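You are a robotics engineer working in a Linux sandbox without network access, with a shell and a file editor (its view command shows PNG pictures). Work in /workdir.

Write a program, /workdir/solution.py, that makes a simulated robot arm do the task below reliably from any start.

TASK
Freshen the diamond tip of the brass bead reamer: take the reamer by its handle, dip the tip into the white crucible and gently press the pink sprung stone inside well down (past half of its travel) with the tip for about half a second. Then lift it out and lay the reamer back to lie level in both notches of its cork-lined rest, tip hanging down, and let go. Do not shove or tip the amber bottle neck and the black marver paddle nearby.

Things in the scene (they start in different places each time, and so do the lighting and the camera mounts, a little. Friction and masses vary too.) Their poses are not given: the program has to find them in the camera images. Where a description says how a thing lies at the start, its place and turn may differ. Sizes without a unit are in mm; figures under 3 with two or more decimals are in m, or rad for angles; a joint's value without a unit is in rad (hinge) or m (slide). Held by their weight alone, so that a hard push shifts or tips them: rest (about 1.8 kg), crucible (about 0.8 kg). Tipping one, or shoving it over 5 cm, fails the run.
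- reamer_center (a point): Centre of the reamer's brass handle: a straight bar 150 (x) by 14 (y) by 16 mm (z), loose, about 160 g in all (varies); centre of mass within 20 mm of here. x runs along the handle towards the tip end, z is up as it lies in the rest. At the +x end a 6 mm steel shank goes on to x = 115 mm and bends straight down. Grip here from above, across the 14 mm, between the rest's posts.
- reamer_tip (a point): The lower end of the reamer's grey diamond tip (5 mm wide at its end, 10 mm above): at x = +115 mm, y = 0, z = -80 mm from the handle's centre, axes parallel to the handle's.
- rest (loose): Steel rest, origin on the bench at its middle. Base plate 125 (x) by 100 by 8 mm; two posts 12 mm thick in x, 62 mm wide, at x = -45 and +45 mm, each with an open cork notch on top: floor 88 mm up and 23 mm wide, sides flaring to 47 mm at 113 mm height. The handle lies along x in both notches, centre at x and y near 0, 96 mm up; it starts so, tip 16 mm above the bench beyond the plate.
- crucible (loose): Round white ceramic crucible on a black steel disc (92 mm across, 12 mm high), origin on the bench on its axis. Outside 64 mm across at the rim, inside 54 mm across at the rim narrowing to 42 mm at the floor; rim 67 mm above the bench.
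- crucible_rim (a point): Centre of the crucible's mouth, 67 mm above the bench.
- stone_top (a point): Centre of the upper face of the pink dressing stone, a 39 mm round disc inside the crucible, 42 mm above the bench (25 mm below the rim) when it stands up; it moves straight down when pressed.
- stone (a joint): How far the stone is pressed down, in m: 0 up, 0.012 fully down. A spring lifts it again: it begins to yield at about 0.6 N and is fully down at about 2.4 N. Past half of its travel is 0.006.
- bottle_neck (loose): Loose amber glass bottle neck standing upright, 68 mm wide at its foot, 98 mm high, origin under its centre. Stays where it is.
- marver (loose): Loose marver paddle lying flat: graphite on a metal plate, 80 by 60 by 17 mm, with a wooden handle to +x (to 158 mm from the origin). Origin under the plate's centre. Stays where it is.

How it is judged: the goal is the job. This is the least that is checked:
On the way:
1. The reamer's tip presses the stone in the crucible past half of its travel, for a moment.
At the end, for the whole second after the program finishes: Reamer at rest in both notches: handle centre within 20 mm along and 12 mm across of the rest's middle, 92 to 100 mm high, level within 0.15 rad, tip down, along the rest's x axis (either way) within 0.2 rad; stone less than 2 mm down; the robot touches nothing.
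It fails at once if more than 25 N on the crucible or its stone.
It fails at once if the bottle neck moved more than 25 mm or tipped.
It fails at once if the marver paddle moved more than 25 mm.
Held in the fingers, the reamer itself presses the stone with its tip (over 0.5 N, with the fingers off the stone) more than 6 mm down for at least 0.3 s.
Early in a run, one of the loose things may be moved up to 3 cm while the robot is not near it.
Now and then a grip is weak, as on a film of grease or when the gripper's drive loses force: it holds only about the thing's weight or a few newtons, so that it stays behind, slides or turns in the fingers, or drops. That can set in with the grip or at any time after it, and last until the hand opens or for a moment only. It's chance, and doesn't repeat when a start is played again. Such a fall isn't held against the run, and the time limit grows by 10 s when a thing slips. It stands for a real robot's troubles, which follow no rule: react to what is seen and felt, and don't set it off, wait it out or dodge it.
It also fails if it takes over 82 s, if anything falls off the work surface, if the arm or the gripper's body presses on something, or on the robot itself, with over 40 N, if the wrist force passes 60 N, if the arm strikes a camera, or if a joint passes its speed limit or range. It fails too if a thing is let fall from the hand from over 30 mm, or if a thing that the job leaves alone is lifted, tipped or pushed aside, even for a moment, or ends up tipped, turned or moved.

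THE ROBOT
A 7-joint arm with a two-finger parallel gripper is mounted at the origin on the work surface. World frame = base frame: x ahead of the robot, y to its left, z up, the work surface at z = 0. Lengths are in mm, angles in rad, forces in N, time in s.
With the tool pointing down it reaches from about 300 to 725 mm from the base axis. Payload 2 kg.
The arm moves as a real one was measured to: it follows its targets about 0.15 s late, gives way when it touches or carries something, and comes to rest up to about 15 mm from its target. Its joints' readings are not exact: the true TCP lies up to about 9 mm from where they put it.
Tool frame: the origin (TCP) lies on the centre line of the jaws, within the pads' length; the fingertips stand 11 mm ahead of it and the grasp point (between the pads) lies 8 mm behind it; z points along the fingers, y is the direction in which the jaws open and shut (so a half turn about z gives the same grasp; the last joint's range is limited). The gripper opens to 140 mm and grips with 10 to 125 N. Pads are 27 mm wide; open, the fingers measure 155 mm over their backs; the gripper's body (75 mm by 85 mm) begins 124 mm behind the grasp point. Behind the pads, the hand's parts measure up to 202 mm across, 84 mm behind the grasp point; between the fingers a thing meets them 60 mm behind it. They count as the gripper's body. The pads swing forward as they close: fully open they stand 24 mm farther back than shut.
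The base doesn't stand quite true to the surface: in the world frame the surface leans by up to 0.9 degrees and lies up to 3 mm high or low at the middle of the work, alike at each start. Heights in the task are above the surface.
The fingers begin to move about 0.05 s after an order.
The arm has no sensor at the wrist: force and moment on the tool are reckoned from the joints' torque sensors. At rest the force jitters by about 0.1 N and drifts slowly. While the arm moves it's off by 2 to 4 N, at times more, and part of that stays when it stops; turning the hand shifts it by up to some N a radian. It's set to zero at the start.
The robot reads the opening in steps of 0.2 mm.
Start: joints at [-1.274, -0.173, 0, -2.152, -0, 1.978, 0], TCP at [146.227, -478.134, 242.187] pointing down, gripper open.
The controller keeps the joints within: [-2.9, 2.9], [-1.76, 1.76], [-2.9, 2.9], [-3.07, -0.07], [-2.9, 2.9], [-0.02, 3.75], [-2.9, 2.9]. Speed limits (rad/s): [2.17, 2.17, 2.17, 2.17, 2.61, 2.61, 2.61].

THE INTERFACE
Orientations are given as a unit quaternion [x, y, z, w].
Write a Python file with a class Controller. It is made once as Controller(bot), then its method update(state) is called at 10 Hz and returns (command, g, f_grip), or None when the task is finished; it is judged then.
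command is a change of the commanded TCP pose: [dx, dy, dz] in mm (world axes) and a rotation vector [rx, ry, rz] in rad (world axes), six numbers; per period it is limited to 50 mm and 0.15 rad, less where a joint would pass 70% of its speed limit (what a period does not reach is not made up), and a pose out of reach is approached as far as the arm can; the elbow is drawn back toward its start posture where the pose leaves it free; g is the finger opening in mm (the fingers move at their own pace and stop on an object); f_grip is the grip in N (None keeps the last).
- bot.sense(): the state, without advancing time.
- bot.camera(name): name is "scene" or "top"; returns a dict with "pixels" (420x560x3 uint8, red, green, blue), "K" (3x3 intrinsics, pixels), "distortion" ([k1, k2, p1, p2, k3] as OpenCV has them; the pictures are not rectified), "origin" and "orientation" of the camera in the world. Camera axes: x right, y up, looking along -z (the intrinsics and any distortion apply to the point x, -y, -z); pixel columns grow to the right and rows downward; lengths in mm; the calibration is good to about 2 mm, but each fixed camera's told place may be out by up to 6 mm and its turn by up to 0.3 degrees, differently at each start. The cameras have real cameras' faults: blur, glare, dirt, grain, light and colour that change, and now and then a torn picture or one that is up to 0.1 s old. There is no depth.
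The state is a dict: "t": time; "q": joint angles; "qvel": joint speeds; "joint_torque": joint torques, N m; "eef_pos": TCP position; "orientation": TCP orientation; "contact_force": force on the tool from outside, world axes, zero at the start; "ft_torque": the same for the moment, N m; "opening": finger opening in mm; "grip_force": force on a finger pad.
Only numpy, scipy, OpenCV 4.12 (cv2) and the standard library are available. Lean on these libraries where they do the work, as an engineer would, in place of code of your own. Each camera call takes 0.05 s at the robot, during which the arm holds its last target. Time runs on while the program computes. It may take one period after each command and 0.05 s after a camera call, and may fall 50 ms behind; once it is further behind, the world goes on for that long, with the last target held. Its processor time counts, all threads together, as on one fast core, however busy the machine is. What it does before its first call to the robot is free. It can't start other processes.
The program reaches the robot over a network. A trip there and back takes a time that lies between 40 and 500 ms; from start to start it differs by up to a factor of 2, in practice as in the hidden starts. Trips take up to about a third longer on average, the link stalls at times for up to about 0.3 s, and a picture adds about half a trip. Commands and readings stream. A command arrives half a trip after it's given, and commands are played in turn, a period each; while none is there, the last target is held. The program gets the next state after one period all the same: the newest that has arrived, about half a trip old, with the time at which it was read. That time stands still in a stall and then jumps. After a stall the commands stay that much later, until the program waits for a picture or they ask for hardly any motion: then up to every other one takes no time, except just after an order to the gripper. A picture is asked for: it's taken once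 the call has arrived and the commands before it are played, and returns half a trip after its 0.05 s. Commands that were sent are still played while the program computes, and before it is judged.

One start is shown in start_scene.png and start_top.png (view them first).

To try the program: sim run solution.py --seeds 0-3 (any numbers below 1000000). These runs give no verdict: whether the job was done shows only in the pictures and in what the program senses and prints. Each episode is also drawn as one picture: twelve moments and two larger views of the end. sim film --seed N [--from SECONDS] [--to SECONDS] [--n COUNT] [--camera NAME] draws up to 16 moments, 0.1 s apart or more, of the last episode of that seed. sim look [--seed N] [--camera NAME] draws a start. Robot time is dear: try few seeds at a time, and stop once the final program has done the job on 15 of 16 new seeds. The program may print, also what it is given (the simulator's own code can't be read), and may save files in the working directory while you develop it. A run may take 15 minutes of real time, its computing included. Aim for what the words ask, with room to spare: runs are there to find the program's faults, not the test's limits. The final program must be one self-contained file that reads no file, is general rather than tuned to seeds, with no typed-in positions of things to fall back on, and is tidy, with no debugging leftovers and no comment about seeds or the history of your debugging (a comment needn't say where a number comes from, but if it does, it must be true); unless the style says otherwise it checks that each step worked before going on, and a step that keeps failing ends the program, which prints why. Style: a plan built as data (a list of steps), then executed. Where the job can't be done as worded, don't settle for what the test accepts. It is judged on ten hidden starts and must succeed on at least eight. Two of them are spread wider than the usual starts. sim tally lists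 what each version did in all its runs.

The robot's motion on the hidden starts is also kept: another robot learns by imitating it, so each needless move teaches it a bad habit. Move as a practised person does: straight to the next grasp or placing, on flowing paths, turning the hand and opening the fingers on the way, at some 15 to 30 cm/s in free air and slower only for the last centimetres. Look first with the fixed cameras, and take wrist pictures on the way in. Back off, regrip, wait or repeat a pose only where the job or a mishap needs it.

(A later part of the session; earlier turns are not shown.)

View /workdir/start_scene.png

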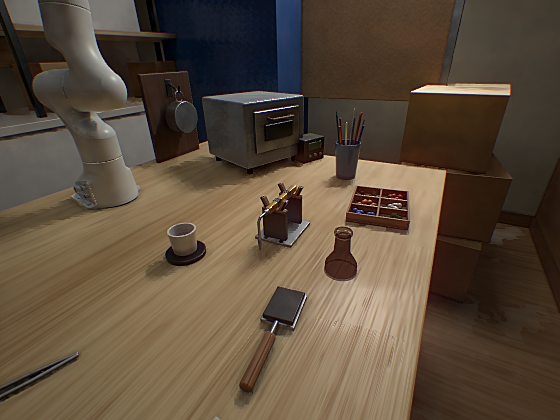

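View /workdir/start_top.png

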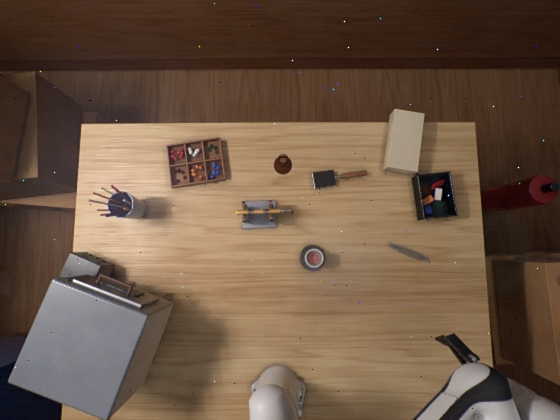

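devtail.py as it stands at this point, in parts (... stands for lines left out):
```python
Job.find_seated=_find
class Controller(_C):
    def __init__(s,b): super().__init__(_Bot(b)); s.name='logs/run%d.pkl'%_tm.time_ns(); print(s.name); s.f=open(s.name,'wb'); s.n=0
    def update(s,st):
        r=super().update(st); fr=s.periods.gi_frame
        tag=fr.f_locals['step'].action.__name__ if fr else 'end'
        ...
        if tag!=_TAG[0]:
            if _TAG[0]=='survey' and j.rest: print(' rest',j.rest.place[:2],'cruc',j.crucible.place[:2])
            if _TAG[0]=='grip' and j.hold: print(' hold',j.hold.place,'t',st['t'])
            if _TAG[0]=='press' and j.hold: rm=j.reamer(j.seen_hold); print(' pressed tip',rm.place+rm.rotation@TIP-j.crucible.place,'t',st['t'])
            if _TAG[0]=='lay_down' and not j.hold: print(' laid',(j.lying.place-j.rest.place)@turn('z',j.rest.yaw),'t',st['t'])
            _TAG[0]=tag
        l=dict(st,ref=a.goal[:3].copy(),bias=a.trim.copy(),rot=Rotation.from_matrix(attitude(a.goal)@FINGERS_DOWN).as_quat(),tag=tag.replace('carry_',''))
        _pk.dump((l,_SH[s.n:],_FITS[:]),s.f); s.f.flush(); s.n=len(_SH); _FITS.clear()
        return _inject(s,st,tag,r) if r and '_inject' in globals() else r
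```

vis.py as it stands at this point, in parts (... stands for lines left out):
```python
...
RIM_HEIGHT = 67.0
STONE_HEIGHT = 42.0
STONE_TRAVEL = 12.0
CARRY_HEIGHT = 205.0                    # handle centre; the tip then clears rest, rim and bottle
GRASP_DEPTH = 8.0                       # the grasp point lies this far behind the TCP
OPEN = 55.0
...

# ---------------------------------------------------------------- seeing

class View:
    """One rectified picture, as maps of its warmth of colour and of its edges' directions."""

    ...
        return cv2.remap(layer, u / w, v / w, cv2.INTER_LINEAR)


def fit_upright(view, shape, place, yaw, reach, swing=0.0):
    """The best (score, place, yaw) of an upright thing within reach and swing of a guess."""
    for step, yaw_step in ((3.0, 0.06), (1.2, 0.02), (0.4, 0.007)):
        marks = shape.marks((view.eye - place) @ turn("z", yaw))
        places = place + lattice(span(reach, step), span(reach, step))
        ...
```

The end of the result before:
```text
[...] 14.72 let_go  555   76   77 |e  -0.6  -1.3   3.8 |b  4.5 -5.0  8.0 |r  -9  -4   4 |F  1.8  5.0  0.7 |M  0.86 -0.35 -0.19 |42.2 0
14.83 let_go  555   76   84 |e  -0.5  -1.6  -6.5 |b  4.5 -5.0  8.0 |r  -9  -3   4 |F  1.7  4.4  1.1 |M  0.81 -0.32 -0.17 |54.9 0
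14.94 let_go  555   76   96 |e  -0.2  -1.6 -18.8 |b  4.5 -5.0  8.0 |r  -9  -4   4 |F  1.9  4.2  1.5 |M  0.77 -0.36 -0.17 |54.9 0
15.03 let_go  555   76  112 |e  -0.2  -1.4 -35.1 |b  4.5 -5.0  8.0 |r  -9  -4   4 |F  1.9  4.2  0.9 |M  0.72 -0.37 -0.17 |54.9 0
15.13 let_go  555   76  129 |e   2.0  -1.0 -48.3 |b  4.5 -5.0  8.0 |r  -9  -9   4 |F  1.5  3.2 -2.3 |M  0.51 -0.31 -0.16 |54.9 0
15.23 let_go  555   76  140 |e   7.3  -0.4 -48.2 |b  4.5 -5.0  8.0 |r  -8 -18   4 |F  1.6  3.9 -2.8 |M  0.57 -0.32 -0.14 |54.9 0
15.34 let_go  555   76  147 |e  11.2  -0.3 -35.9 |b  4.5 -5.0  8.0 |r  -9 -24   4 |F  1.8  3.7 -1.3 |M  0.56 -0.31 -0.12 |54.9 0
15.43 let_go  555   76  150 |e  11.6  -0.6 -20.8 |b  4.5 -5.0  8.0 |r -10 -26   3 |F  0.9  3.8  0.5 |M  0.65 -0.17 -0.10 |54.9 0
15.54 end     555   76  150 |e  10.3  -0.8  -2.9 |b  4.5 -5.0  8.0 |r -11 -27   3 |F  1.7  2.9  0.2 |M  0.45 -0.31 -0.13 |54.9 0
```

```bash
cd /workdir; cat > t9.py <<'E'
from common import *
from solution import jacobian
from scipy.optimize import least_squares
np.set_printoptions(precision=2,suppress=True,linewidth=200)
W=np.r_[1,1,1,250,250,250];Js=[];S=[];E=[];Jf=[];V=[];id_=[]
runs=[(pickle.load(open(f,'rb'))[0],np.zeros(7)) for f in glob.glob('logs/exp*')]
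fs=sorted(glob.glob('logs/run*'))
runs+=[(load(f)[0],np.array([3,4,3,4,11,12,12])*1e-3) for f in fs[:4] if '535104' not in f]+[(load(f)[0],np.array([2,3,2,14,22,28,20])*1e-3) for f in fs[4:14]]
for n,(log,d) in enumerate(runs):
    s=np.zeros(7);dr=np.zeros(7);C=[];CR=[]
    for i,l in enumerate(log):
        p=log[max(i-1,0)]; J=jacobian(l['q'],l['eef_pos'])
        dr=np.clip(dr+np.linalg.pinv(J)@np.r_[l['ref']-p['ref'],(R.from_quat(l['rot'])*R.from_quat(p['rot']).inv()).as_rotvec()]/.004,-1,1)
        lead=np.r_[l['bias'],0,0,0][:6]+J@(d*dr); C.append(l['ref']+lead[:3]); CR.append(R.from_rotvec(lead[3:])*R.from_quat(l['rot']))
        s=np.clip(s+(l['q']-p['q'])/.001,-1,1)
        if i<10 or np.linalg.norm(C[i-3]-C[i-6])>7 or l['tag'] not in('down','press','grip','to_crucible','to_rest','lift','carry','dip','lay_down') or (l['grip_force']>1 and l['contact_force'][2]>.8): continue
        E.append(np.r_[l['eef_pos']-C[i-4],(R.from_quat(l['orientation'])*CR[i-4].inv()).as_rotvec()]*W)
        Js.append(J*W[:,None]); S.append(s); id_.append(n); V.append(np.abs(l['q']-p['q'])>2e-4)
        Jf.append(jacobian(l['q'],l['eef_pos']-R.from_quat(l['orientation']).apply([0,0,233]))*np.r_[1e-3,1e-3,1e-3,1,1,1][:,None])
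Js,S,E,Jf,V,id_=map(np.array,(Js,S,E,Jf,V,id_)); print(len(E),E.std(0),V.mean(0))
def res(x,hyb=1):
    K=np.einsum('nij,i,nik->njk',Jf,np.r_[[x[7]]*3,[x[8]]*3]*hyb,Jf)+np.diag([40,30,50,25,35,25,10])
    e=-np.einsum('nij,nj->ni',Js,np.linalg.solve(K,(x[:7]*S*np.where(V,1,x[15]))[...,None])[...,0])+x[9:15]
    return (e-E).ravel()
for h in(0,1):
    r=least_squares(res,np.r_[[.7]*7,500,15,[0]*6,.7],args=(h,),loss='soft_l1',x_scale='jac'); print(h,r.x,r.fun.reshape(-1,6).std(0))
E
python3 t9.py
```

```text
441 [2.6  2.31 2.23 2.56 2.54 3.28] [0.82 0.58 0.85 0.46 0.3  0.71 0.29]
0 [   -0.04     0.07     0.01     0.02     0.39     0.35     0.2  -5249.24   524.74    -0.66    -0.8     -1.4     -1.53     3.99     0.69     0.69] [2.14 1.22 2.02 1.49 1.8  1.99]
1 [   0.56    1.79    0.49    2.08    0.65    0.72    0.58 2110.89   21.87   -0.79   -0.82   -2.68   -1.64    2.05    0.83    0.74] [1.79 1.24 1.72 1.21 1.54 1.59]
```

```bash
cd /workdir; python3 - <<'E'
from ed import Ed
e=Ed('ctl.py')
e.between("    def track(self","# ---------------------------------------------------------------- moving",'''    def track(self, scene, swing=0.0):
        """Follow the thing if it has been moved; return whether it shows in the picture."""
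        last = self.sighting
        unmoved = fit_upright(scene, self.shape, last.place, last.yaw, 0, passes=FINE)
        if unmoved.score > 0.85 * last.score:
            return True
        fit = fit_upright(scene, self.shape, last.place, last.yaw, 45, swing)
        if fit.score > max(0.6 * last.score, 1.2 * unmoved.score):
            self.place, self.yaw = fit.place - self.scene_error, self.yaw + fit.yaw - last.yaw
            self.sighting = fit
            return True
        return unmoved.score > 0.5 * last.score


''')
e.between("JOINT_DRAG =","FINGERS_DOWN",'''FLANGE = np.array([0.0, 0.0, 233.0])
# Friction and stiffness (SI units) that reproduce how far the hand stays behind its target.
JOINT_FRICTION = np.array([0.5, 1.6, 0.45, 1.9, 0.62, 0.72, 0.52])
JOINT_STIFFNESS = np.diag([40.0, 30, 50, 25, 35, 25, 10])
FLANGE_STIFFNESS = np.diag([2100.0] * 3 + [22.0] * 3)
''')
e.between("        matrix = jacobian(self.state","        last = self.sent",'''        pose = self.pose
        matrix = jacobian(self.state["q"], pose[:3])
        inverse = np.linalg.pinv(matrix)
        # Each joint's drag runs from -1 to 1 with the way that the joint is meant to turn.
        self.drag += inverse @ self.difference(self.goal, self.trail[-1]) / 0.005
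        self.trail.append(self.goal)
        trail = np.array(self.trail)
        if not self.touching and np.linalg.norm((trail[4] - trail[2]) * POSE_SCALE) < 32:
            # Readings are late by an unknown time, so compare with the nearest of the recent goals.
            recent = np.linspace(trail[:-3], trail[1:-2], 12).reshape(-1, 6)
            nearest = recent[np.linalg.norm((recent - pose) * POSE_SCALE, axis=1).argmin()]
            error = self.difference(nearest, pose) * POSE_SCALE
            error = (error - error.clip(-0.4, 0.4)).clip(-6, 6) / POSE_SCALE
            self.drag += inverse @ error / 0.04
            self.trim = (self.trim + 0.09 * error).clip(-10 / POSE_SCALE, 10 / POSE_SCALE)
        self.drag = self.drag.clip(-1, 1)
        flange = jacobian(self.state["q"], pose[:3] + attitude(pose) @ FLANGE)
        flange[:3] /= 1000
        stiffness = JOINT_STIFFNESS + flange.T @ FLANGE_STIFFNESS @ flange
        lead = self.trim + matrix @ np.linalg.solve(stiffness, JOINT_FRICTION * self.drag)
''')
e.r('''def wrap(angle)''','''class Blocked(Mishap):
    """The hand has run into something."""


def wrap(angle)''')
e.between("    def settle(self","    def fingers",'''    def settle(self, patience):
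        """Let the descending hand catch up with its goal, for at most so many periods."""
        for _ in range(patience):
            error = self.pose - self.goal
            if np.hypot(*error[:2]) < 5 and error[2] < 4:
                return
            yield

''')
e.between("# ---------------------------------------------------------------- the job","class Controller",'''# ---------------------------------------------------------------- the job

class Job:
    """What is known of the scene, and the plan's steps, which raise a Mishap if they fail.

    Steps that move the arm are generators that yield once a period.
    """

    def __init__(self, bot, arm):
        self.bot, self.arm = bot, arm
        self.rest = self.crucible = self.bottle = None
        self.correction = None  # what to add to a place found by the top camera
        self.first_views = {}
        self.first_scores = {}  # of the seated reamer, by the number of cameras
        self.lying = None       # the reamer's pose when it was last free
        self.hold = None        # its pose in the hand's frame while it is held
        self.tip = None         # its tip in the hand's frame, as last seen
        self.firm_at = 0.0
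        self.pushing = False
        self.in_rest = True
        self.pressed = False

    # What is seen and felt

    def look(self, name):
        shot = self.bot.camera(name)
        self.arm.state = self.bot.sense()
        return View(shot)

    def watch(self, needs_firm_grip):
        """Checks made every period."""
        state = self.arm.state
        was_pushing, self.pushing = self.pushing, np.linalg.norm(self.arm.force) > 17
        if self.pushing and not was_pushing:
            raise Blocked("the hand has run into something")
        if self.hold is None or state["grip_force"] > 0.6 * GRIP_FORCE:
            self.firm_at = state["t"]
        if self.hold is not None and state["opening"] < 6:
            raise Lost("the reamer slipped out of the fingers")
        if needs_firm_grip and state["t"] - self.firm_at > 0.35:
            raise Slipped("the grip has gone weak")

    def in_hand(self, reamer):
        pose = self.arm.pose
        return Pose((reamer.place - pose[:3]) @ attitude(pose), attitude(pose).T @ reamer.rotation)

    def held_reamer(self):
        pose = self.arm.pose
        return Pose(pose[:3] + attitude(pose) @ self.hold.place, attitude(pose) @ self.hold.rotation)

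    def tip_height(self):
        pose = self.arm.pose
        return pose[2] + (attitude(pose) @ self.tip)[2]

    def inspect_hold(self, scene, near):
        """See how the reamer sits in the fingers; return whether it shows."""
        guess, pose = self.held_reamer(), self.arm.pose
        scene = scene.foreground(self.first_views["scene"], pose[:3] + near.scene_error + HAND @ attitude(pose).T)
        score, seen, pitch = fit_held(scene, Pose(guess.place + near.scene_error, guess.rotation))
        hold = self.in_hand(Pose(seen.place - near.scene_error, seen.rotation))
        shifted = abs(pitch) > 0.08 or np.linalg.norm(hold.place - self.hold.place) > 10
        if score < (0.16 if shifted else 0.12):
            return False
        self.tip = hold.place + hold.rotation @ TIP
        if shifted:
            self.hold = hold
        return True

    def find_seated(self, scene, top=None):
        """The (score, pose) of the reamer, taking it to lie in the rest.

        The scene camera may see it end on, so by itself it only looks near where the reamer was left.
        """
        cues = [(scene, shape, self.rest.sighting.place) for shape in (REAMER, SHANK)]
        yaws, slides = [self.rest.yaw, self.rest.yaw + np.pi], span(30, 1)
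        if top:
            cues += [(top, shape, self.rest.place - self.correction) for shape in (REAMER_FROM_ABOVE, SHANK)]
        else:
            heading = self.lying.rotation[:, 0]
            yaws = [max(yaws, key=lambda yaw: turn("z", yaw)[:, 0] @ heading)]
            slides = (self.lying.place - self.rest.place)[:2] @ heading[:2] + span(6, 1)
        scores = np.array([np.mean([fit_seated(*cue, yaw, slides) for cue in cues], axis=0) for yaw in yaws])
        i, j = np.unravel_index(scores.argmax(), scores.shape)
        rotation = turn("z", yaws[i])
        return scores[i, j], Pose(self.rest.place + rotation @ [slides[j], 0, SEAT_HEIGHT], rotation)

    def sees_seated(self, *views):
        score, pose = self.find_seated(*views)
        self.in_rest = score > 0.7 * self.first_scores[len(views)]
        if self.in_rest:
            self.lying = pose
        return self.in_rest

    def unfinished(self):
        return not (self.pressed and self.hold is None and self.in_rest
                    and np.linalg.norm((self.lying.place - self.rest.place)[:2]) < 15)

    def can_press(self):
        return not self.pressed and self.hold.rotation[2, 2] > 0.9

    # Where the hand has to go

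    def grasp_pose(self):
        place = self.lying.place - GRASP_DEPTH * UP
        poses = [hand_pose(place, self.lying.rotation @ turn("z", half_turn)) for half_turn in (0, np.pi)]
        return min(poses, key=lambda pose: (wrist_twist(pose) > 2.6, abs(pose[3] - self.arm.goal[3])))

    def dip_pose(self, tip_height):
        """The hand pose with the tip on the crucible's axis, turned no more than keeps the handle clear."""
        posts = self.rest.place + lattice((-45, 0, 45), (-30, 0, 30)) @ turn("z", self.rest.yaw).T
        handle = (self.hold.place + lattice(span(75, 15), [0]) @ self.hold.rotation.T - self.tip) * [1, 1, 0]

        def pose_at(yaw):
            return hand_pose(self.crucible.place + tip_height * UP - turn("z", yaw) @ self.tip, turn("z", yaw))

        def cost(pose):
            points = self.crucible.place + handle @ attitude(pose).T
            margins = (np.linalg.norm(points[:, None] - posts, axis=2).min() - 40,
                       np.linalg.norm(points - self.bottle.place, axis=1).min() - 65,
                       190 - abs(np.hypot(*pose[:2]) - 515), 200 * (2.65 - wrist_twist(pose)))
            return abs(pose[3] - self.arm.goal[3]) + 0.01 * (np.minimum(margins, 0) ** 2).sum()

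        return min(map(pose_at, self.arm.goal[3] + span(3.1, 0.1)), key=cost)

    def seat_pose(self):
        """The hand pose that has the reamer level in the middle of the rest."""
        poses = []
        for half_turn in (0, np.pi):
            rotation = turn("z", self.rest.yaw + half_turn) @ self.hold.rotation.T
            poses.append(hand_pose(self.rest.place + SEAT_HEIGHT * UP - rotation @ self.hold.place, rotation))
        return min(poses, key=lambda pose: (wrist_twist(pose) > 2.8, abs(pose[3] - self.arm.goal[3])))

    def carry_to(self, goal):
        """Lift the reamer clear, swing it over and let it down to the goal, in one arc."""
        def aloft(pose):
            return raised(pose, max(0, CARRY_HEIGHT - pose[2] - min((attitude(pose) @ self.tip)[2], -40)))

        start = self.arm.goal
        if np.linalg.norm(((goal - start) * POSE_SCALE)[[0, 1, 3, 4, 5]]) < 15:
            legs = [(goal, NEAR, 0)]
        else:
            legs = [(aloft(start), 200, 50), (aloft(goal), FAST, 50), (goal, 150, 0)]
        for period, _ in enumerate(self.arm.move(*legs)):
            self.arm.touching = period < 6
            yield
        self.arm.touching = False
        yield from self.arm.settle(3)

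    # The steps

    def survey(self):
        """Find rest, reamer, crucible and bottle with both cameras."""
        top, scene = self.look("top"), self.look("scene")
        found = {"rest": (REST, *find_rest(top, scene)),
                 "crucible": (CRUCIBLE, *find_round(top, scene, CRUCIBLE)),
                 "bottle neck": (BOTTLE, *find_round(top, scene, BOTTLE))}
        for name, (_, above, aslant) in found.items():
            if above.score + aslant.score < 0.7:
                raise Mishap(f"the {name} doesn't show in the pictures")
        # Both mounts are a little off. The scene camera is trusted less along its line of sight.
        gap = np.median([aslant.place - above.place for _, above, aslant in found.values()], axis=0)
        sight = (found["rest"][1].place - scene.eye) * [1, 1, 0]
        self.correction = 0.55 * gap - 0.3 * sight * (gap @ sight) / (sight @ sight)
        self.rest, self.crucible, self.bottle = (Thing(*fits, self.correction) for fits in found.values())
        self.first_views = {"top": top, "scene": scene}
        self.first_scores[2], self.lying = self.find_seated(scene, top)
        self.first_scores[1], _ = self.find_seated(scene)

    def search(self):
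        """Open the hand and find the reamer again, drawing back to see if it isn't in the rest."""
        arm = self.arm
        self.hold, arm.opening, arm.touching = None, OPEN, False
        clear = raised(arm.goal, max(0, 160 - arm.goal[2]))
        if np.linalg.norm(arm.pose[:2] - self.rest.place[:2]) < 60:
            yield from arm.move((clear, 200, 0))
            if self.sees_seated(self.look("scene")):
                return
        bearing = np.clip(np.arctan2(clear[1], clear[0]), -0.1, 0.3)
        back = np.r_[turn("z", bearing) @ [310, 0, 300], np.clip(clear[3], -2.2, 2.2), 0, 0]
        yield from arm.move((raised(clear, 40), 200, 40), (back, FAST, 0))
        scene, top = self.look("scene"), self.look("top")
        self.rest.track(scene, 0.3)
        self.crucible.track(scene)
        if not self.sees_seated(scene, top):
            raise Mishap("the reamer doesn't show in the pictures")

    def reach(self):
        """Bring the open hand above the handle."""
        self.arm.opening, self.arm.touching = OPEN, False
        grasp = self.grasp_pose()
        legs = [(raised(grasp, 105), FAST, 80)] if np.linalg.norm((grasp - self.arm.goal)[:2]) > 60 else []
        yield from self.arm.move(*legs, (raised(grasp, 58), 200, 0))

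    def check_rest(self):
        """Look whether things still stand where they were found."""
        place, yaw = self.rest.place, self.rest.yaw
        scene = self.look("scene")
        if not self.rest.track(scene, 0.3):
            raise Mishap("the rest doesn't show in the picture")
        change = turn("z", self.rest.yaw - yaw)
        self.lying = Pose(self.rest.place + change @ (self.lying.place - place), change @ self.lying.rotation)
        self.crucible.track(scene)
        self.bottle.track(scene)

    def grip(self):
        """Go down around the handle and close the fingers on it."""
        grasp = self.grasp_pose()
        yield from self.arm.move((raised(grasp, 42), NEAR, 12), (grasp, NEAR, 0))
        yield from self.arm.settle(10)
        if np.linalg.norm((self.arm.pose - grasp)[:3]) > 10:
            raise Lost("the hand didn't get down to the handle")
        self.arm.touching = True
        firm = yield from self.arm.fingers(0.0, lambda state: state["grip_force"] > 0.7 * GRIP_FORCE)
        if not (firm and 8 < self.arm.state["opening"] < 20):
            raise Lost("the fingers didn't get a firm hold of the handle")
        hold = self.in_hand(self.lying)
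        # The pads square the handle up to themselves, all but its pitch.
        angles = Rotation.from_matrix(hold.rotation).as_euler("ZYX")
        angles[[0, 2]] = np.round(angles[[0, 2]] / (np.pi / 2)) * np.pi / 2
        self.hold = Pose(hold.place, turn("ZYX", angles))
        self.tip = self.hold.place + self.hold.rotation @ TIP

    def carry_to_crucible(self):
        yield from self.carry_to(self.dip_pose(RIM_HEIGHT + 24))

    def aim(self):
        """See tip and crucible in one picture, so that the camera's and the arm's errors cancel."""
        scene = self.look("scene")
        self.bottle.track(scene)
        if not self.crucible.track(scene):
            raise Mishap("the crucible doesn't show in the picture")
        if not self.inspect_hold(scene, self.crucible) and not self.inspect_hold(self.look("scene"), self.crucible):
            print("The reamer doesn't show clearly in the hand; aiming by where it was gripped.")
        if abs(self.hold.rotation[2, 0]) > 0.2:
            raise Slipped("the reamer has turned in the fingers")

    def press(self):
        """Dip the tip and feel the stone down to the end of its spring.

        The arm's lag keeps it there for about half a second after the next step has begun.
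        """
        arm, inside = self.arm, self.dip_pose(STONE_HEIGHT + 7)
        free, felt = [], set()

        def load():
            if self.tip_height() > STONE_HEIGHT + 4 or not free:
                free.append(arm.force[2])
            return arm.force[2] - np.median(free[-5:])

        yield from arm.move((raised(inside, 32), NEAR, 6), (inside, 60, 0), end_speed=CREEP, until=lambda: load() > 5)
        for _ in range(60):
            force, depth = load(), STONE_HEIGHT - self.tip_height()
            arm.touching = depth > -4
            if force > 5 and depth < 2:
                raise Mishap("the tip was stopped above the stone")
            if depth > STONE_TRAVEL + 10:
                raise Slipped("the stone isn't felt, so the reamer must be giving way")
            felt = felt | {arm.state["t"]} if depth > 2 and force > (2.6 if depth > 9 else 4.2) else set()
            if len(felt) == 2:
                self.pressed = True
                return
            pace = 0.2 if felt else np.clip((4 - force) / 2.5, 0.5, 1)
            arm.goal = raised(arm.goal, -pace * CREEP * PERIOD)
            yield
        raise Slipped("the press didn't build up")

    def carry_to_rest(self):
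        yield from self.carry_to(raised(self.seat_pose(), 48))

    def line_up(self):
        """Look at rest and reamer, and level the reamer if it has turned in the fingers."""
        scene, before = self.look("scene"), self.seat_pose()
        self.rest.track(scene, 0.3)
        self.inspect_hold(scene, self.rest)
        if np.linalg.norm((self.seat_pose() - before) * POSE_SCALE) > 25:
            yield from self.arm.move((raised(self.seat_pose(), 48), 150, 0))

    def lay_down(self):
        """Lower the handle until the notches bear it."""
        arm, seat = self.arm, self.seat_pose()
        free = [arm.force[2]]

        def borne(load):
            arm.touching = arm.pose[2] < seat[2] + 10
            if not arm.touching:
                free.append(arm.force[2])
            return arm.force[2] - np.median(free) > load

        if not (yield from arm.move((raised(seat, 32), NEAR, 10), (raised(seat, 4), 70, 0),
                                    end_speed=CREEP, until=lambda: borne(7))):
            yield from arm.move((raised(seat, -12), CREEP, 0), until=lambda: borne(3 if arm.touching else 7))
        if arm.pose[2] > seat[2] + 14:
            raise Mishap("the handle was stopped above the notches")

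    def let_go(self):
        """Open the fingers and draw the hand up."""
        if self.hold is not None:
            self.lying, self.hold, self.in_rest = self.held_reamer(), None, False
        if not (yield from self.arm.fingers(OPEN, lambda state: state["opening"] > 20)):
            raise Mishap("the fingers didn't open")
        yield from self.arm.move((raised(self.arm.goal, 75), 200, 0))

    def check_seated(self):
        """See that the job is done and the reamer lies in the middle of its rest."""
        if not self.sees_seated(self.look("scene")) and not self.sees_seated(self.look("scene")):
            raise Lost("the reamer doesn't show in its rest")
        if self.unfinished():
            raise Mishap("the reamer has to be taken up again")


# A step is left out unless `when` holds. If it fails, the plan goes on at the step that `fallbacks`
# names for that kind of mishap, or else tries it again. A lost reamer always leads to the search.
Step = namedtuple("Step", "action when fallbacks", defaults=(Job.unfinished, {}))
TRIES = 4
PLAN = [
    Step(Job.survey),
    Step(Job.search, when=lambda job: job.lying is None),
    Step(Job.reach),
    Step(Job.check_rest, when=lambda job: job.unfinished() and job.in_rest),
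    Step(Job.grip, fallbacks={Blocked: Job.search}),
    Step(Job.carry_to_crucible, Job.can_press, {Slipped: Job.carry_to_rest}),
    Step(Job.aim, Job.can_press, {Slipped: Job.carry_to_rest}),
    Step(Job.press, Job.can_press,
         {Slipped: Job.carry_to_rest, Blocked: Job.carry_to_crucible, Mishap: Job.carry_to_crucible}),
    Step(Job.carry_to_rest),
    Step(Job.line_up),
    Step(Job.lay_down, fallbacks={Blocked: Job.carry_to_rest, Mishap: Job.carry_to_rest}),
    Step(Job.let_go),
    Step(Job.check_seated, fallbacks={Mishap: Job.reach}),
]


''')
e.between("    def execute","    def update",'''    def execute(self, plan):
        actions = [step.action for step in plan]
        failures = dict.fromkeys(actions, 0)
        index = 0
        while index < len(plan):
            step = plan[index]
            try:
                for _ in step.action(self.job) or ():
                    yield
                    self.job.watch(needs_firm_grip=Slipped in step.fallbacks)
            except Mishap as mishap:
                print(f"{self.arm.state['t']:.1f} s, {step.action.__name__}: {mishap}")
                if isinstance(mishap, Blocked):
                    yield from self.arm.back_off()
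                failures[step.action] += 1
                if failures[step.action] == TRIES:
                    print(f"Giving up: {step.action.__name__} failed {TRIES} times.")
                    return
                index = actions.index({Lost: Job.search, **step.fallbacks}.get(type(mishap), step.action))
            else:
                index += 1
                while index < len(plan) and not plan[index].when(self.job):
                    index += 1
        print("Done: the stone was pressed and the reamer lies in its rest.")

''')
e.r('''        if not next(self.periods, False):
            return None
''','''        try:
            next(self.periods)
        except StopIteration:
            return None
''')
e.r('''    def fingers(self''','''    def back_off(self):
        self.goal = self.pose
        yield from self.move((raised(self.goal, 20), NEAR, 0))

    def fingers(self''')
e.w()
e=Ed('vis.py')
e.r("CARRY_HEIGHT = 205.0                    # handle centre; the tip then clears rest, rim and bottle","CARRY_HEIGHT = 125.0                    # of the tip, to clear rest, rim and bottle")
e.r("reach, swing=0.0):","reach, swing=0.0, passes=COARSE_TO_FINE):")
e.r("in ((3.0, 0.06), (1.2, 0.02), (0.4, 0.007)):","in passes:")
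e.r("class View:","COARSE_TO_FINE = ((3.0, 0.06), (1.2, 0.02), (0.4, 0.007))      # search steps in place and in angle\nFINE = COARSE_TO_FINE[1:]\n\n\nclass View:")
e.w()
e=Ed('devtail.py')
e.r("rm=j.reamer(j.seen_hold); print(' pressed tip',rm.place+rm.rotation@TIP-j.crucible.place,","print(' pressed tip',a.pose[:3]+attitude(a.pose)@j.tip-j.crucible.place,")
e.r("        _pk.dump((l,","""        if st['grip_force']<45 and j.hold and st['opening']>6: print(' weak %.1f:%.0f'%(st['t'],st['grip_force']),end='')
        if j.rest: l['world']=dict(rest=j.rest.place,yaw=j.rest.yaw,cruc=j.crucible.place)
        _pk.dump((l,""")
e.w()
E
cat > inj.py <<'E'

_I={'n':0,'done':0}
def _inject(s,st,tag,r):
    j=s.job
    if 'mode' not in _I and j.rest: _I['mode']=MODES[int(j.first_views['top'].eye[2])%len(MODES)]; print(' INJECT',_I['mode'])
    if j.hold and not _I['n']:
        m=_I['mode']; d=np.linalg.norm(s.arm.goal[:2]-j.rest.place[:2])
        if (m=='carry' and tag=='carry_to_crucible' and d>130) or (m=='press' and tag=='press' and j.tip_height()<50) or (m=='aim' and tag=='press') or (m=='back' and tag=='carry_to_rest' and d<200 and s.arm.goal[2]>185): _I['n']=1
    if 0<_I['n']<7: _I['n']+=1; return r[0],17,r[2]
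    return r
E
cat > mki.sh <<'E'
sh mk.sh; (cat dev.py; echo "MODES=$1"; cat inj.py) > devinj.py
E
sh mki.sh "['carry']"; sim run devinj.py --seeds 7-8 | grep -v -e printed;sh mki.sh "['press']"; sim run devinj.py --seeds 9 | grep -v -e printed; sh mki.sh "['aim']"; sim run devinj.py --seeds 10 | grep -v -e printed;  sim run dev.py --seeds 20-27 | grep -v -e printed -e drawn; python3 pr.py 8
```

```bash
cd /workdir; cat > t10.py <<'E'
from common import *
L=[]
for f in sorted(glob.glob('logs/run*'))[14:]:
    log,sh,_=load(f); s=[x for x in sh if x[0]=='search']
    if any(x[1]=='top' for x in s):
        print(f)
        L+=[cv2.resize(x[2]['pixels'][140:340,a:a+280],None,fx=2.5,fy=2.5,interpolation=cv2.INTER_CUBIC)[50:450] for x,a in zip(s[-2:],(60,150))]
save('s',grid(L,2))
E
python3 t10.py
```

View /workdir/pics/s.png

```text
seed 7: ran (16.32 s, 0.38 s of it while the program computed)
  peaks (forces smoothed over 0.04 s; joint_speed as a share of its limit): {'wrist_N': 5.04, 'joint_speed': 0.4}
    logs/run1799219236627953039.pkl
     seated 0.43 slide -4 yaw -1.79; seated 0.31 slide 0 yaw -1.79; INJECT carry
     track cruc True [-14.2  -8.2   0. ] 0.000 t 4.8167
     hold [-1.93 -2.91 10.98] t 6.3167
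     weak 7.8:0 weak 7.9:0 weak 8.0:08.1 s, carry_to_crucible: the grip has gone weak
     weak 8.1:0 weak 8.2:0 weak 8.3:08.4 s, carry_to_rest: the reamer slipped out of the fingers
     seated 0.04 slide -30 yaw -1.79;10.5 s, search: the reamer doesn't show in the pictures
     seated 0.04 slide -30 yaw -1.79;12.1 s, search: the reamer doesn't show in the pictures
     seated 0.04 slide -30 yaw -1.79;13.5 s, search: the reamer doesn't show in the pictures
     seated 0.04 slide -30 yaw -1.79;15.0 s, search: the reamer doesn't show in the pictures
    Giving up: search failed 4 times.
seed 8: ran (15.57 s, 0.37 s of it while the program computed)
  peaks (forces smoothed over 0.04 s; joint_speed as a share of its limit): {'wrist_N': 4.19, 'joint_speed': 0.4}
    logs/run1799219236614663990.pkl
     seated 0.44 slide 3 yaw -1.35; seated 0.34 slide 2 yaw -1.35; INJECT carry
     track cruc True [15.  3.  0.] 0.000 t 4.6833
     hold [-1.82 -1.42 10.4 ] t 6.1833
     weak 7.6:0 weak 7.7:0 weak 7.8:07.9 s, carry_to_crucible: the grip has gone weak
     weak 7.9:0 weak 8.0:0 weak 8.1:0 weak 8.2:08.3 s, carry_to_rest: the reamer slipped out of the fingers
     seated 0.03 slide 3 yaw -1.35;10.1 s, search: the reamer doesn't show in the pictures
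     seated 0.02 slide 1 yaw 1.79;11.6 s, search: the reamer doesn't show in the pictures
     seated 0.02 slide 1 yaw 1.79;12.9 s, search: the reamer doesn't show in the pictures
     seated 0.02 slide 3 yaw -1.35;14.2 s, search: the reamer doesn't show in the pictures
    Giving up: search failed 4 times.
seed 7 drawn, picture: /workdir/pics/film_32_7.png
seed 8 drawn, picture: /workdir/pics/film_32_8.png
2 run
seed 9: ran (17.83 s, 0.42 s of it while the program computed)
  peaks (forces smoothed over 0.04 s; joint_speed as a share of its limit): {'wrist_N': 3.88, 'joint_speed': 0.34}
    logs/run1799219250094719372.pkl
     seated 0.36 slide 2 yaw -1.33; seated 0.33 slide -4 yaw -1.33; INJECT press
     track cruc True [18.8  7.8  0. ] 0.000 t 4.3417
     hold [-2.03 -1.49 10.01] t 5.8333
     held 0.31 [ 1.88 -0.18 -0.72] pitch 0.001
     weak 10.0:0 weak 10.1:0 weak 10.2:010.3 s, press: the grip has gone weak
     pressed tip [ 0.41 -1.64 41.32] t 10.2833
     weak 10.3:0 weak 10.4:0 weak 10.5:0 weak 10.6:010.7 s, carry_to_rest: the reamer slipped out of the fingers
     seated 0.07 slide -1 yaw 1.81;12.7 s, search: the reamer doesn't show in the pictures
     seated 0.07 slide -2 yaw 1.81;13.9 s, search: the reamer doesn't show in the pictures
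     seated 0.08 slide -1 yaw 1.81;15.2 s, search: the reamer doesn't show in the pictures
     seated 0.07 slide -1 yaw 1.81;16.5 s, search: the reamer doesn't show in the pictures
    Giving up: search failed 4 times.
seed 9 drawn, picture: /workdir/pics/film_33_9.png
1 run
seed 10: ran (18.46 s, 0.42 s of it while the program computed)
  peaks (forces smoothed over 0.04 s; joint_speed as a share of its limit): {'wrist_N': 3.64, 'joint_speed': 0.42}
    logs/run1799219265981902885.pkl
     seated 0.47 slide -1 yaw -1.84; seated 0.34 slide 0 yaw -1.84; INJECT aim
     track cruc True [  6.4 -20.2   0. ] 0.000 t 4.6333
     hold [-2.17 -2.9  11.54] t 6.5417
     held 0.42 [-0.23  0.71 -1.78] pitch 0.000
     weak 9.9:0 weak 10.0:0 weak 10.1:010.2 s, press: the grip has gone weak
     pressed tip [ 0.98 -0.73 77.34] t 10.2083
     weak 10.2:0 weak 10.3:0 weak 10.4:010.5 s, carry_to_rest: the reamer slipped out of the fingers
     seated 0.05 slide -30 yaw 1.30;12.7 s, search: the reamer doesn't show in the pictures
     seated 0.05 slide -30 yaw 1.30;14.2 s, search: the reamer doesn't show in the pictures
     seated 0.05 slide -30 yaw 1.30;15.6 s, search: the reamer doesn't show in the pictures
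     seated 0.05 slide -30 yaw 1.30;17.1 s, search: the reamer doesn't show in the pictures
    Giving up: search failed 4 times.
seed 10 drawn, picture: /workdir/pics/film_34_10.png
1 run
seed 20: ran (17.48 s, 0.5 s of it while the program computed)
  peaks (forces smoothed over 0.04 s; joint_speed as a share of its limit): {'wrist_N': 7.2, 'joint_speed': 0.32}
    logs/run1799219280367261124.pkl
     seated 0.40 slide -3 yaw -1.54; seated 0.27 slide -1 yaw -1.54; track cruc True [ -1.4 -23.6   0. ] 0.000 t 4.525
     hold [-3.34 -1.55 10.15] t 6.125
     held 0.36 [ 1.86  0.47 -1.75] pitch -0.005
     pressed tip [ 0.36 -0.34 29.77] t 10.9833
     held 0.25 [ 3.33 -1.45 -0.24] pitch -0.071
     laid [ 0.02 -0.08 96.28] t 14.7
     seated 0.26 slide -0 yaw -1.54;Done: the stone was pressed and the reamer lies in its rest.
seed 21: ran (17.05 s, 0.43 s of it while the program computed)
  peaks (forces smoothed over 0.04 s; joint_speed as a share of its limit): {'wrist_N': 7.34, 'joint_speed': 0.39}
    logs/run1799219280525928508.pkl
     seated 0.44 slide 2 yaw -1.89; seated 0.33 slide 2 yaw -1.89; track cruc True [ 15.8 -25.4   0. ] 0.000 t 4.4583
     hold [-1.17 -2.41 10.02] t 6.05
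     held 0.38 [ 2.26 -1.52  2.62] pitch 0.006
     pressed tip [ 0.99 -1.89 32.7 ] t 10.6667
     held 0.26 [ 3.05 -2.3   4.09] pitch 0.000
     laid [ 0.78  0.05 96.08] t 14.2583
     seated 0.32 slide 0 yaw -1.89;Done: the stone was pressed and the reamer lies in its rest.
seed 22: ran (19.07 s, 0.53 s of it while the program computed)
  peaks (forces smoothed over 0.04 s; joint_speed as a share of its limit): {'wrist_N': 5.73, 'joint_speed': 0.32}
    logs/run1799219280387844959.pkl
     seated 0.40 slide -3 yaw -1.45; seated 0.34 slide -6 yaw -1.45; hold [-2.81 -2.12 10.69] t 6.5167
     track cruc True [ 17.2 -10.4   0. ] 0.000 t 9.55
     held 0.38 [ 3.2   0.28 -2.23] pitch -0.006
     pressed tip [ 0.7  -0.87 30.07] t 12.1167
     held 0.22 [ 0.15 -1.4   1.64] pitch 0.000
     laid [-2.26 -0.23 95.94] t 16.325
     seated 0.29 slide -4 yaw -1.45;Done: the stone was pressed and the reamer lies in its rest.
seed 23: ran (19.45 s, 0.47 s of it while the program computed)
  peaks (forces smoothed over 0.04 s; joint_speed as a share of its limit): {'wrist_N': 6.47, 'joint_speed': 0.39}
    logs/run1799219280485606859.pkl
     seated 0.46 slide 3 yaw -1.88; seated 0.35 slide 3 yaw -1.88; track cruc True [ 10.8 -21.4   0. ] 0.000 t 4.9833
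     hold [ 2.22 -0.17 11.07] t 6.6833
     held 0.34 [ 0.1  -0.49  0.02] pitch 0.027
     pressed tip [ 1.17  1.82 32.1 ] t 11.925
     held 0.26 [ 0.81 -0.76  1.47] pitch -0.011
     laid [-1.04 -1.16 96.02] t 16.6917
     seated 0.33 slide -1 yaw -1.88;Done: the stone was pressed and the reamer lies in its rest.
seed 24: ran (17.07 s, 0.48 s of it while the program computed)
  peaks (forces smoothed over 0.04 s; joint_speed as a share of its limit): {'wrist_N': 5.1, 'joint_speed': 0.38}
    logs/run1799219294576031467.pkl
     seated 0.44 slide 2 yaw -1.57; seated 0.29 slide 3 yaw -1.57; track cruc True [-10.  -27.4   0. ] 0.000 t 4.6167
     hold [-0.61 -3.6   9.9 ] t 6.1167
     held 0.33 [ 0.89  1.01 -3.12] pitch -0.026
     pressed tip [ 0.66  0.95 31.35] t 10.6917
     held 0.24 [ 3.11 -0.18 -2.73] pitch -0.068
     laid [ 0.29 -0.38 96.08] t 14.375
     seated 0.27 slide -3 yaw -1.57;Done: the stone was pressed and the reamer lies in its rest.
seed 25: ran (17.42 s, 0.56 s of it while the program computed)
  peaks (forces smoothed over 0.04 s; joint_speed as a share of its limit): {'wrist_N': 8.88, 'joint_speed': 0.34}
    logs/run1799219294856069007.pkl
     seated 0.37 slide -9 yaw -1.67; seated 0.23 slide -7 yaw -1.67; hold [ 0.66 -2.03  7.92] t 5.5917
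     track cruc True [ 15.4 -12.4   0. ] 0.000 t 7.975
     held 0.21 [ 0.46 -0.16  0.09] pitch -0.009
     pressed tip [ 1.52  0.49 32.8 ] t 10.55
     held 0.32 [ 1.72  0.39 -2.14] pitch -0.035
     laid [ 0.23 -0.43 95.88] t 14.6417
     seated 0.21 slide -0 yaw -1.67;Done: the stone was pressed and the reamer lies in its rest.
seed 26: ran (17.79 s, 0.57 s of it while the program computed)
  peaks (forces smoothed over 0.04 s; joint_speed as a share of its limit): {'wrist_N': 5.01, 'joint_speed': 0.28}
    logs/run1799219295858640135.pkl
     seated 0.41 slide 2 yaw -1.41; seated 0.26 slide -1 yaw -1.41; hold [ 0.26 -1.67  8.74] t 6.075
     track cruc True [19.2 11.6  0. ] 0.000 t 8.5083
     held 0.35 [ 2.74 -0.11 -1.75] pitch 0.000
     pressed tip [ 2.32  0.02 28.87] t 11.0667
     held 0.23 [ 3.25 -1.52 -0.22] pitch -0.026
     laid [-1.08 -1.2  95.88] t 15.0083
     seated 0.25 slide -3 yaw -1.41;Done: the stone was pressed and the reamer lies in its rest.
seed 27: ran (21.47 s, 0.51 s of it while the program computed)
  peaks (forces smoothed over 0.04 s; joint_speed as a share of its limit): {'wrist_N': 9.34, 'joint_speed': 0.4}
    logs/run1799219296044278397.pkl
     seated 0.45 slide 4 yaw -1.71; seated 0.37 slide 4 yaw -1.71; track cruc True [ 12.  -25.4   0. ] 0.000 t 4.2083
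     hold [ 1.35 -0.59  8.09] t 5.9
     held 0.37 [-1.74  3.9  -5.95] pitch 0.000
     weak 9.2:1810.6 s, press: the tip was stopped above the stone
     pressed tip [-0.02  0.3  43.93] t 10.5917
     held 0.34 [  0.41   7.24 -13.22] pitch 0.100
     pressed tip [-1.62  0.02 27.55] t 14.2083
     held 0.24 [ 1.83 -3.97  9.67] pitch -0.006
     laid [-0.11  0.04 96.98] t 18.6917
     seated 0.32 slide -3 yaw -1.71;Done: the stone was pressed and the reamer lies in its rest.
8 run
```

```text
logs/run1799219236614663990.pkl
logs/run1799219236627953039.pkl
logs/run1799219250094719372.pkl
logs/run1799219265981902885.pkl
```

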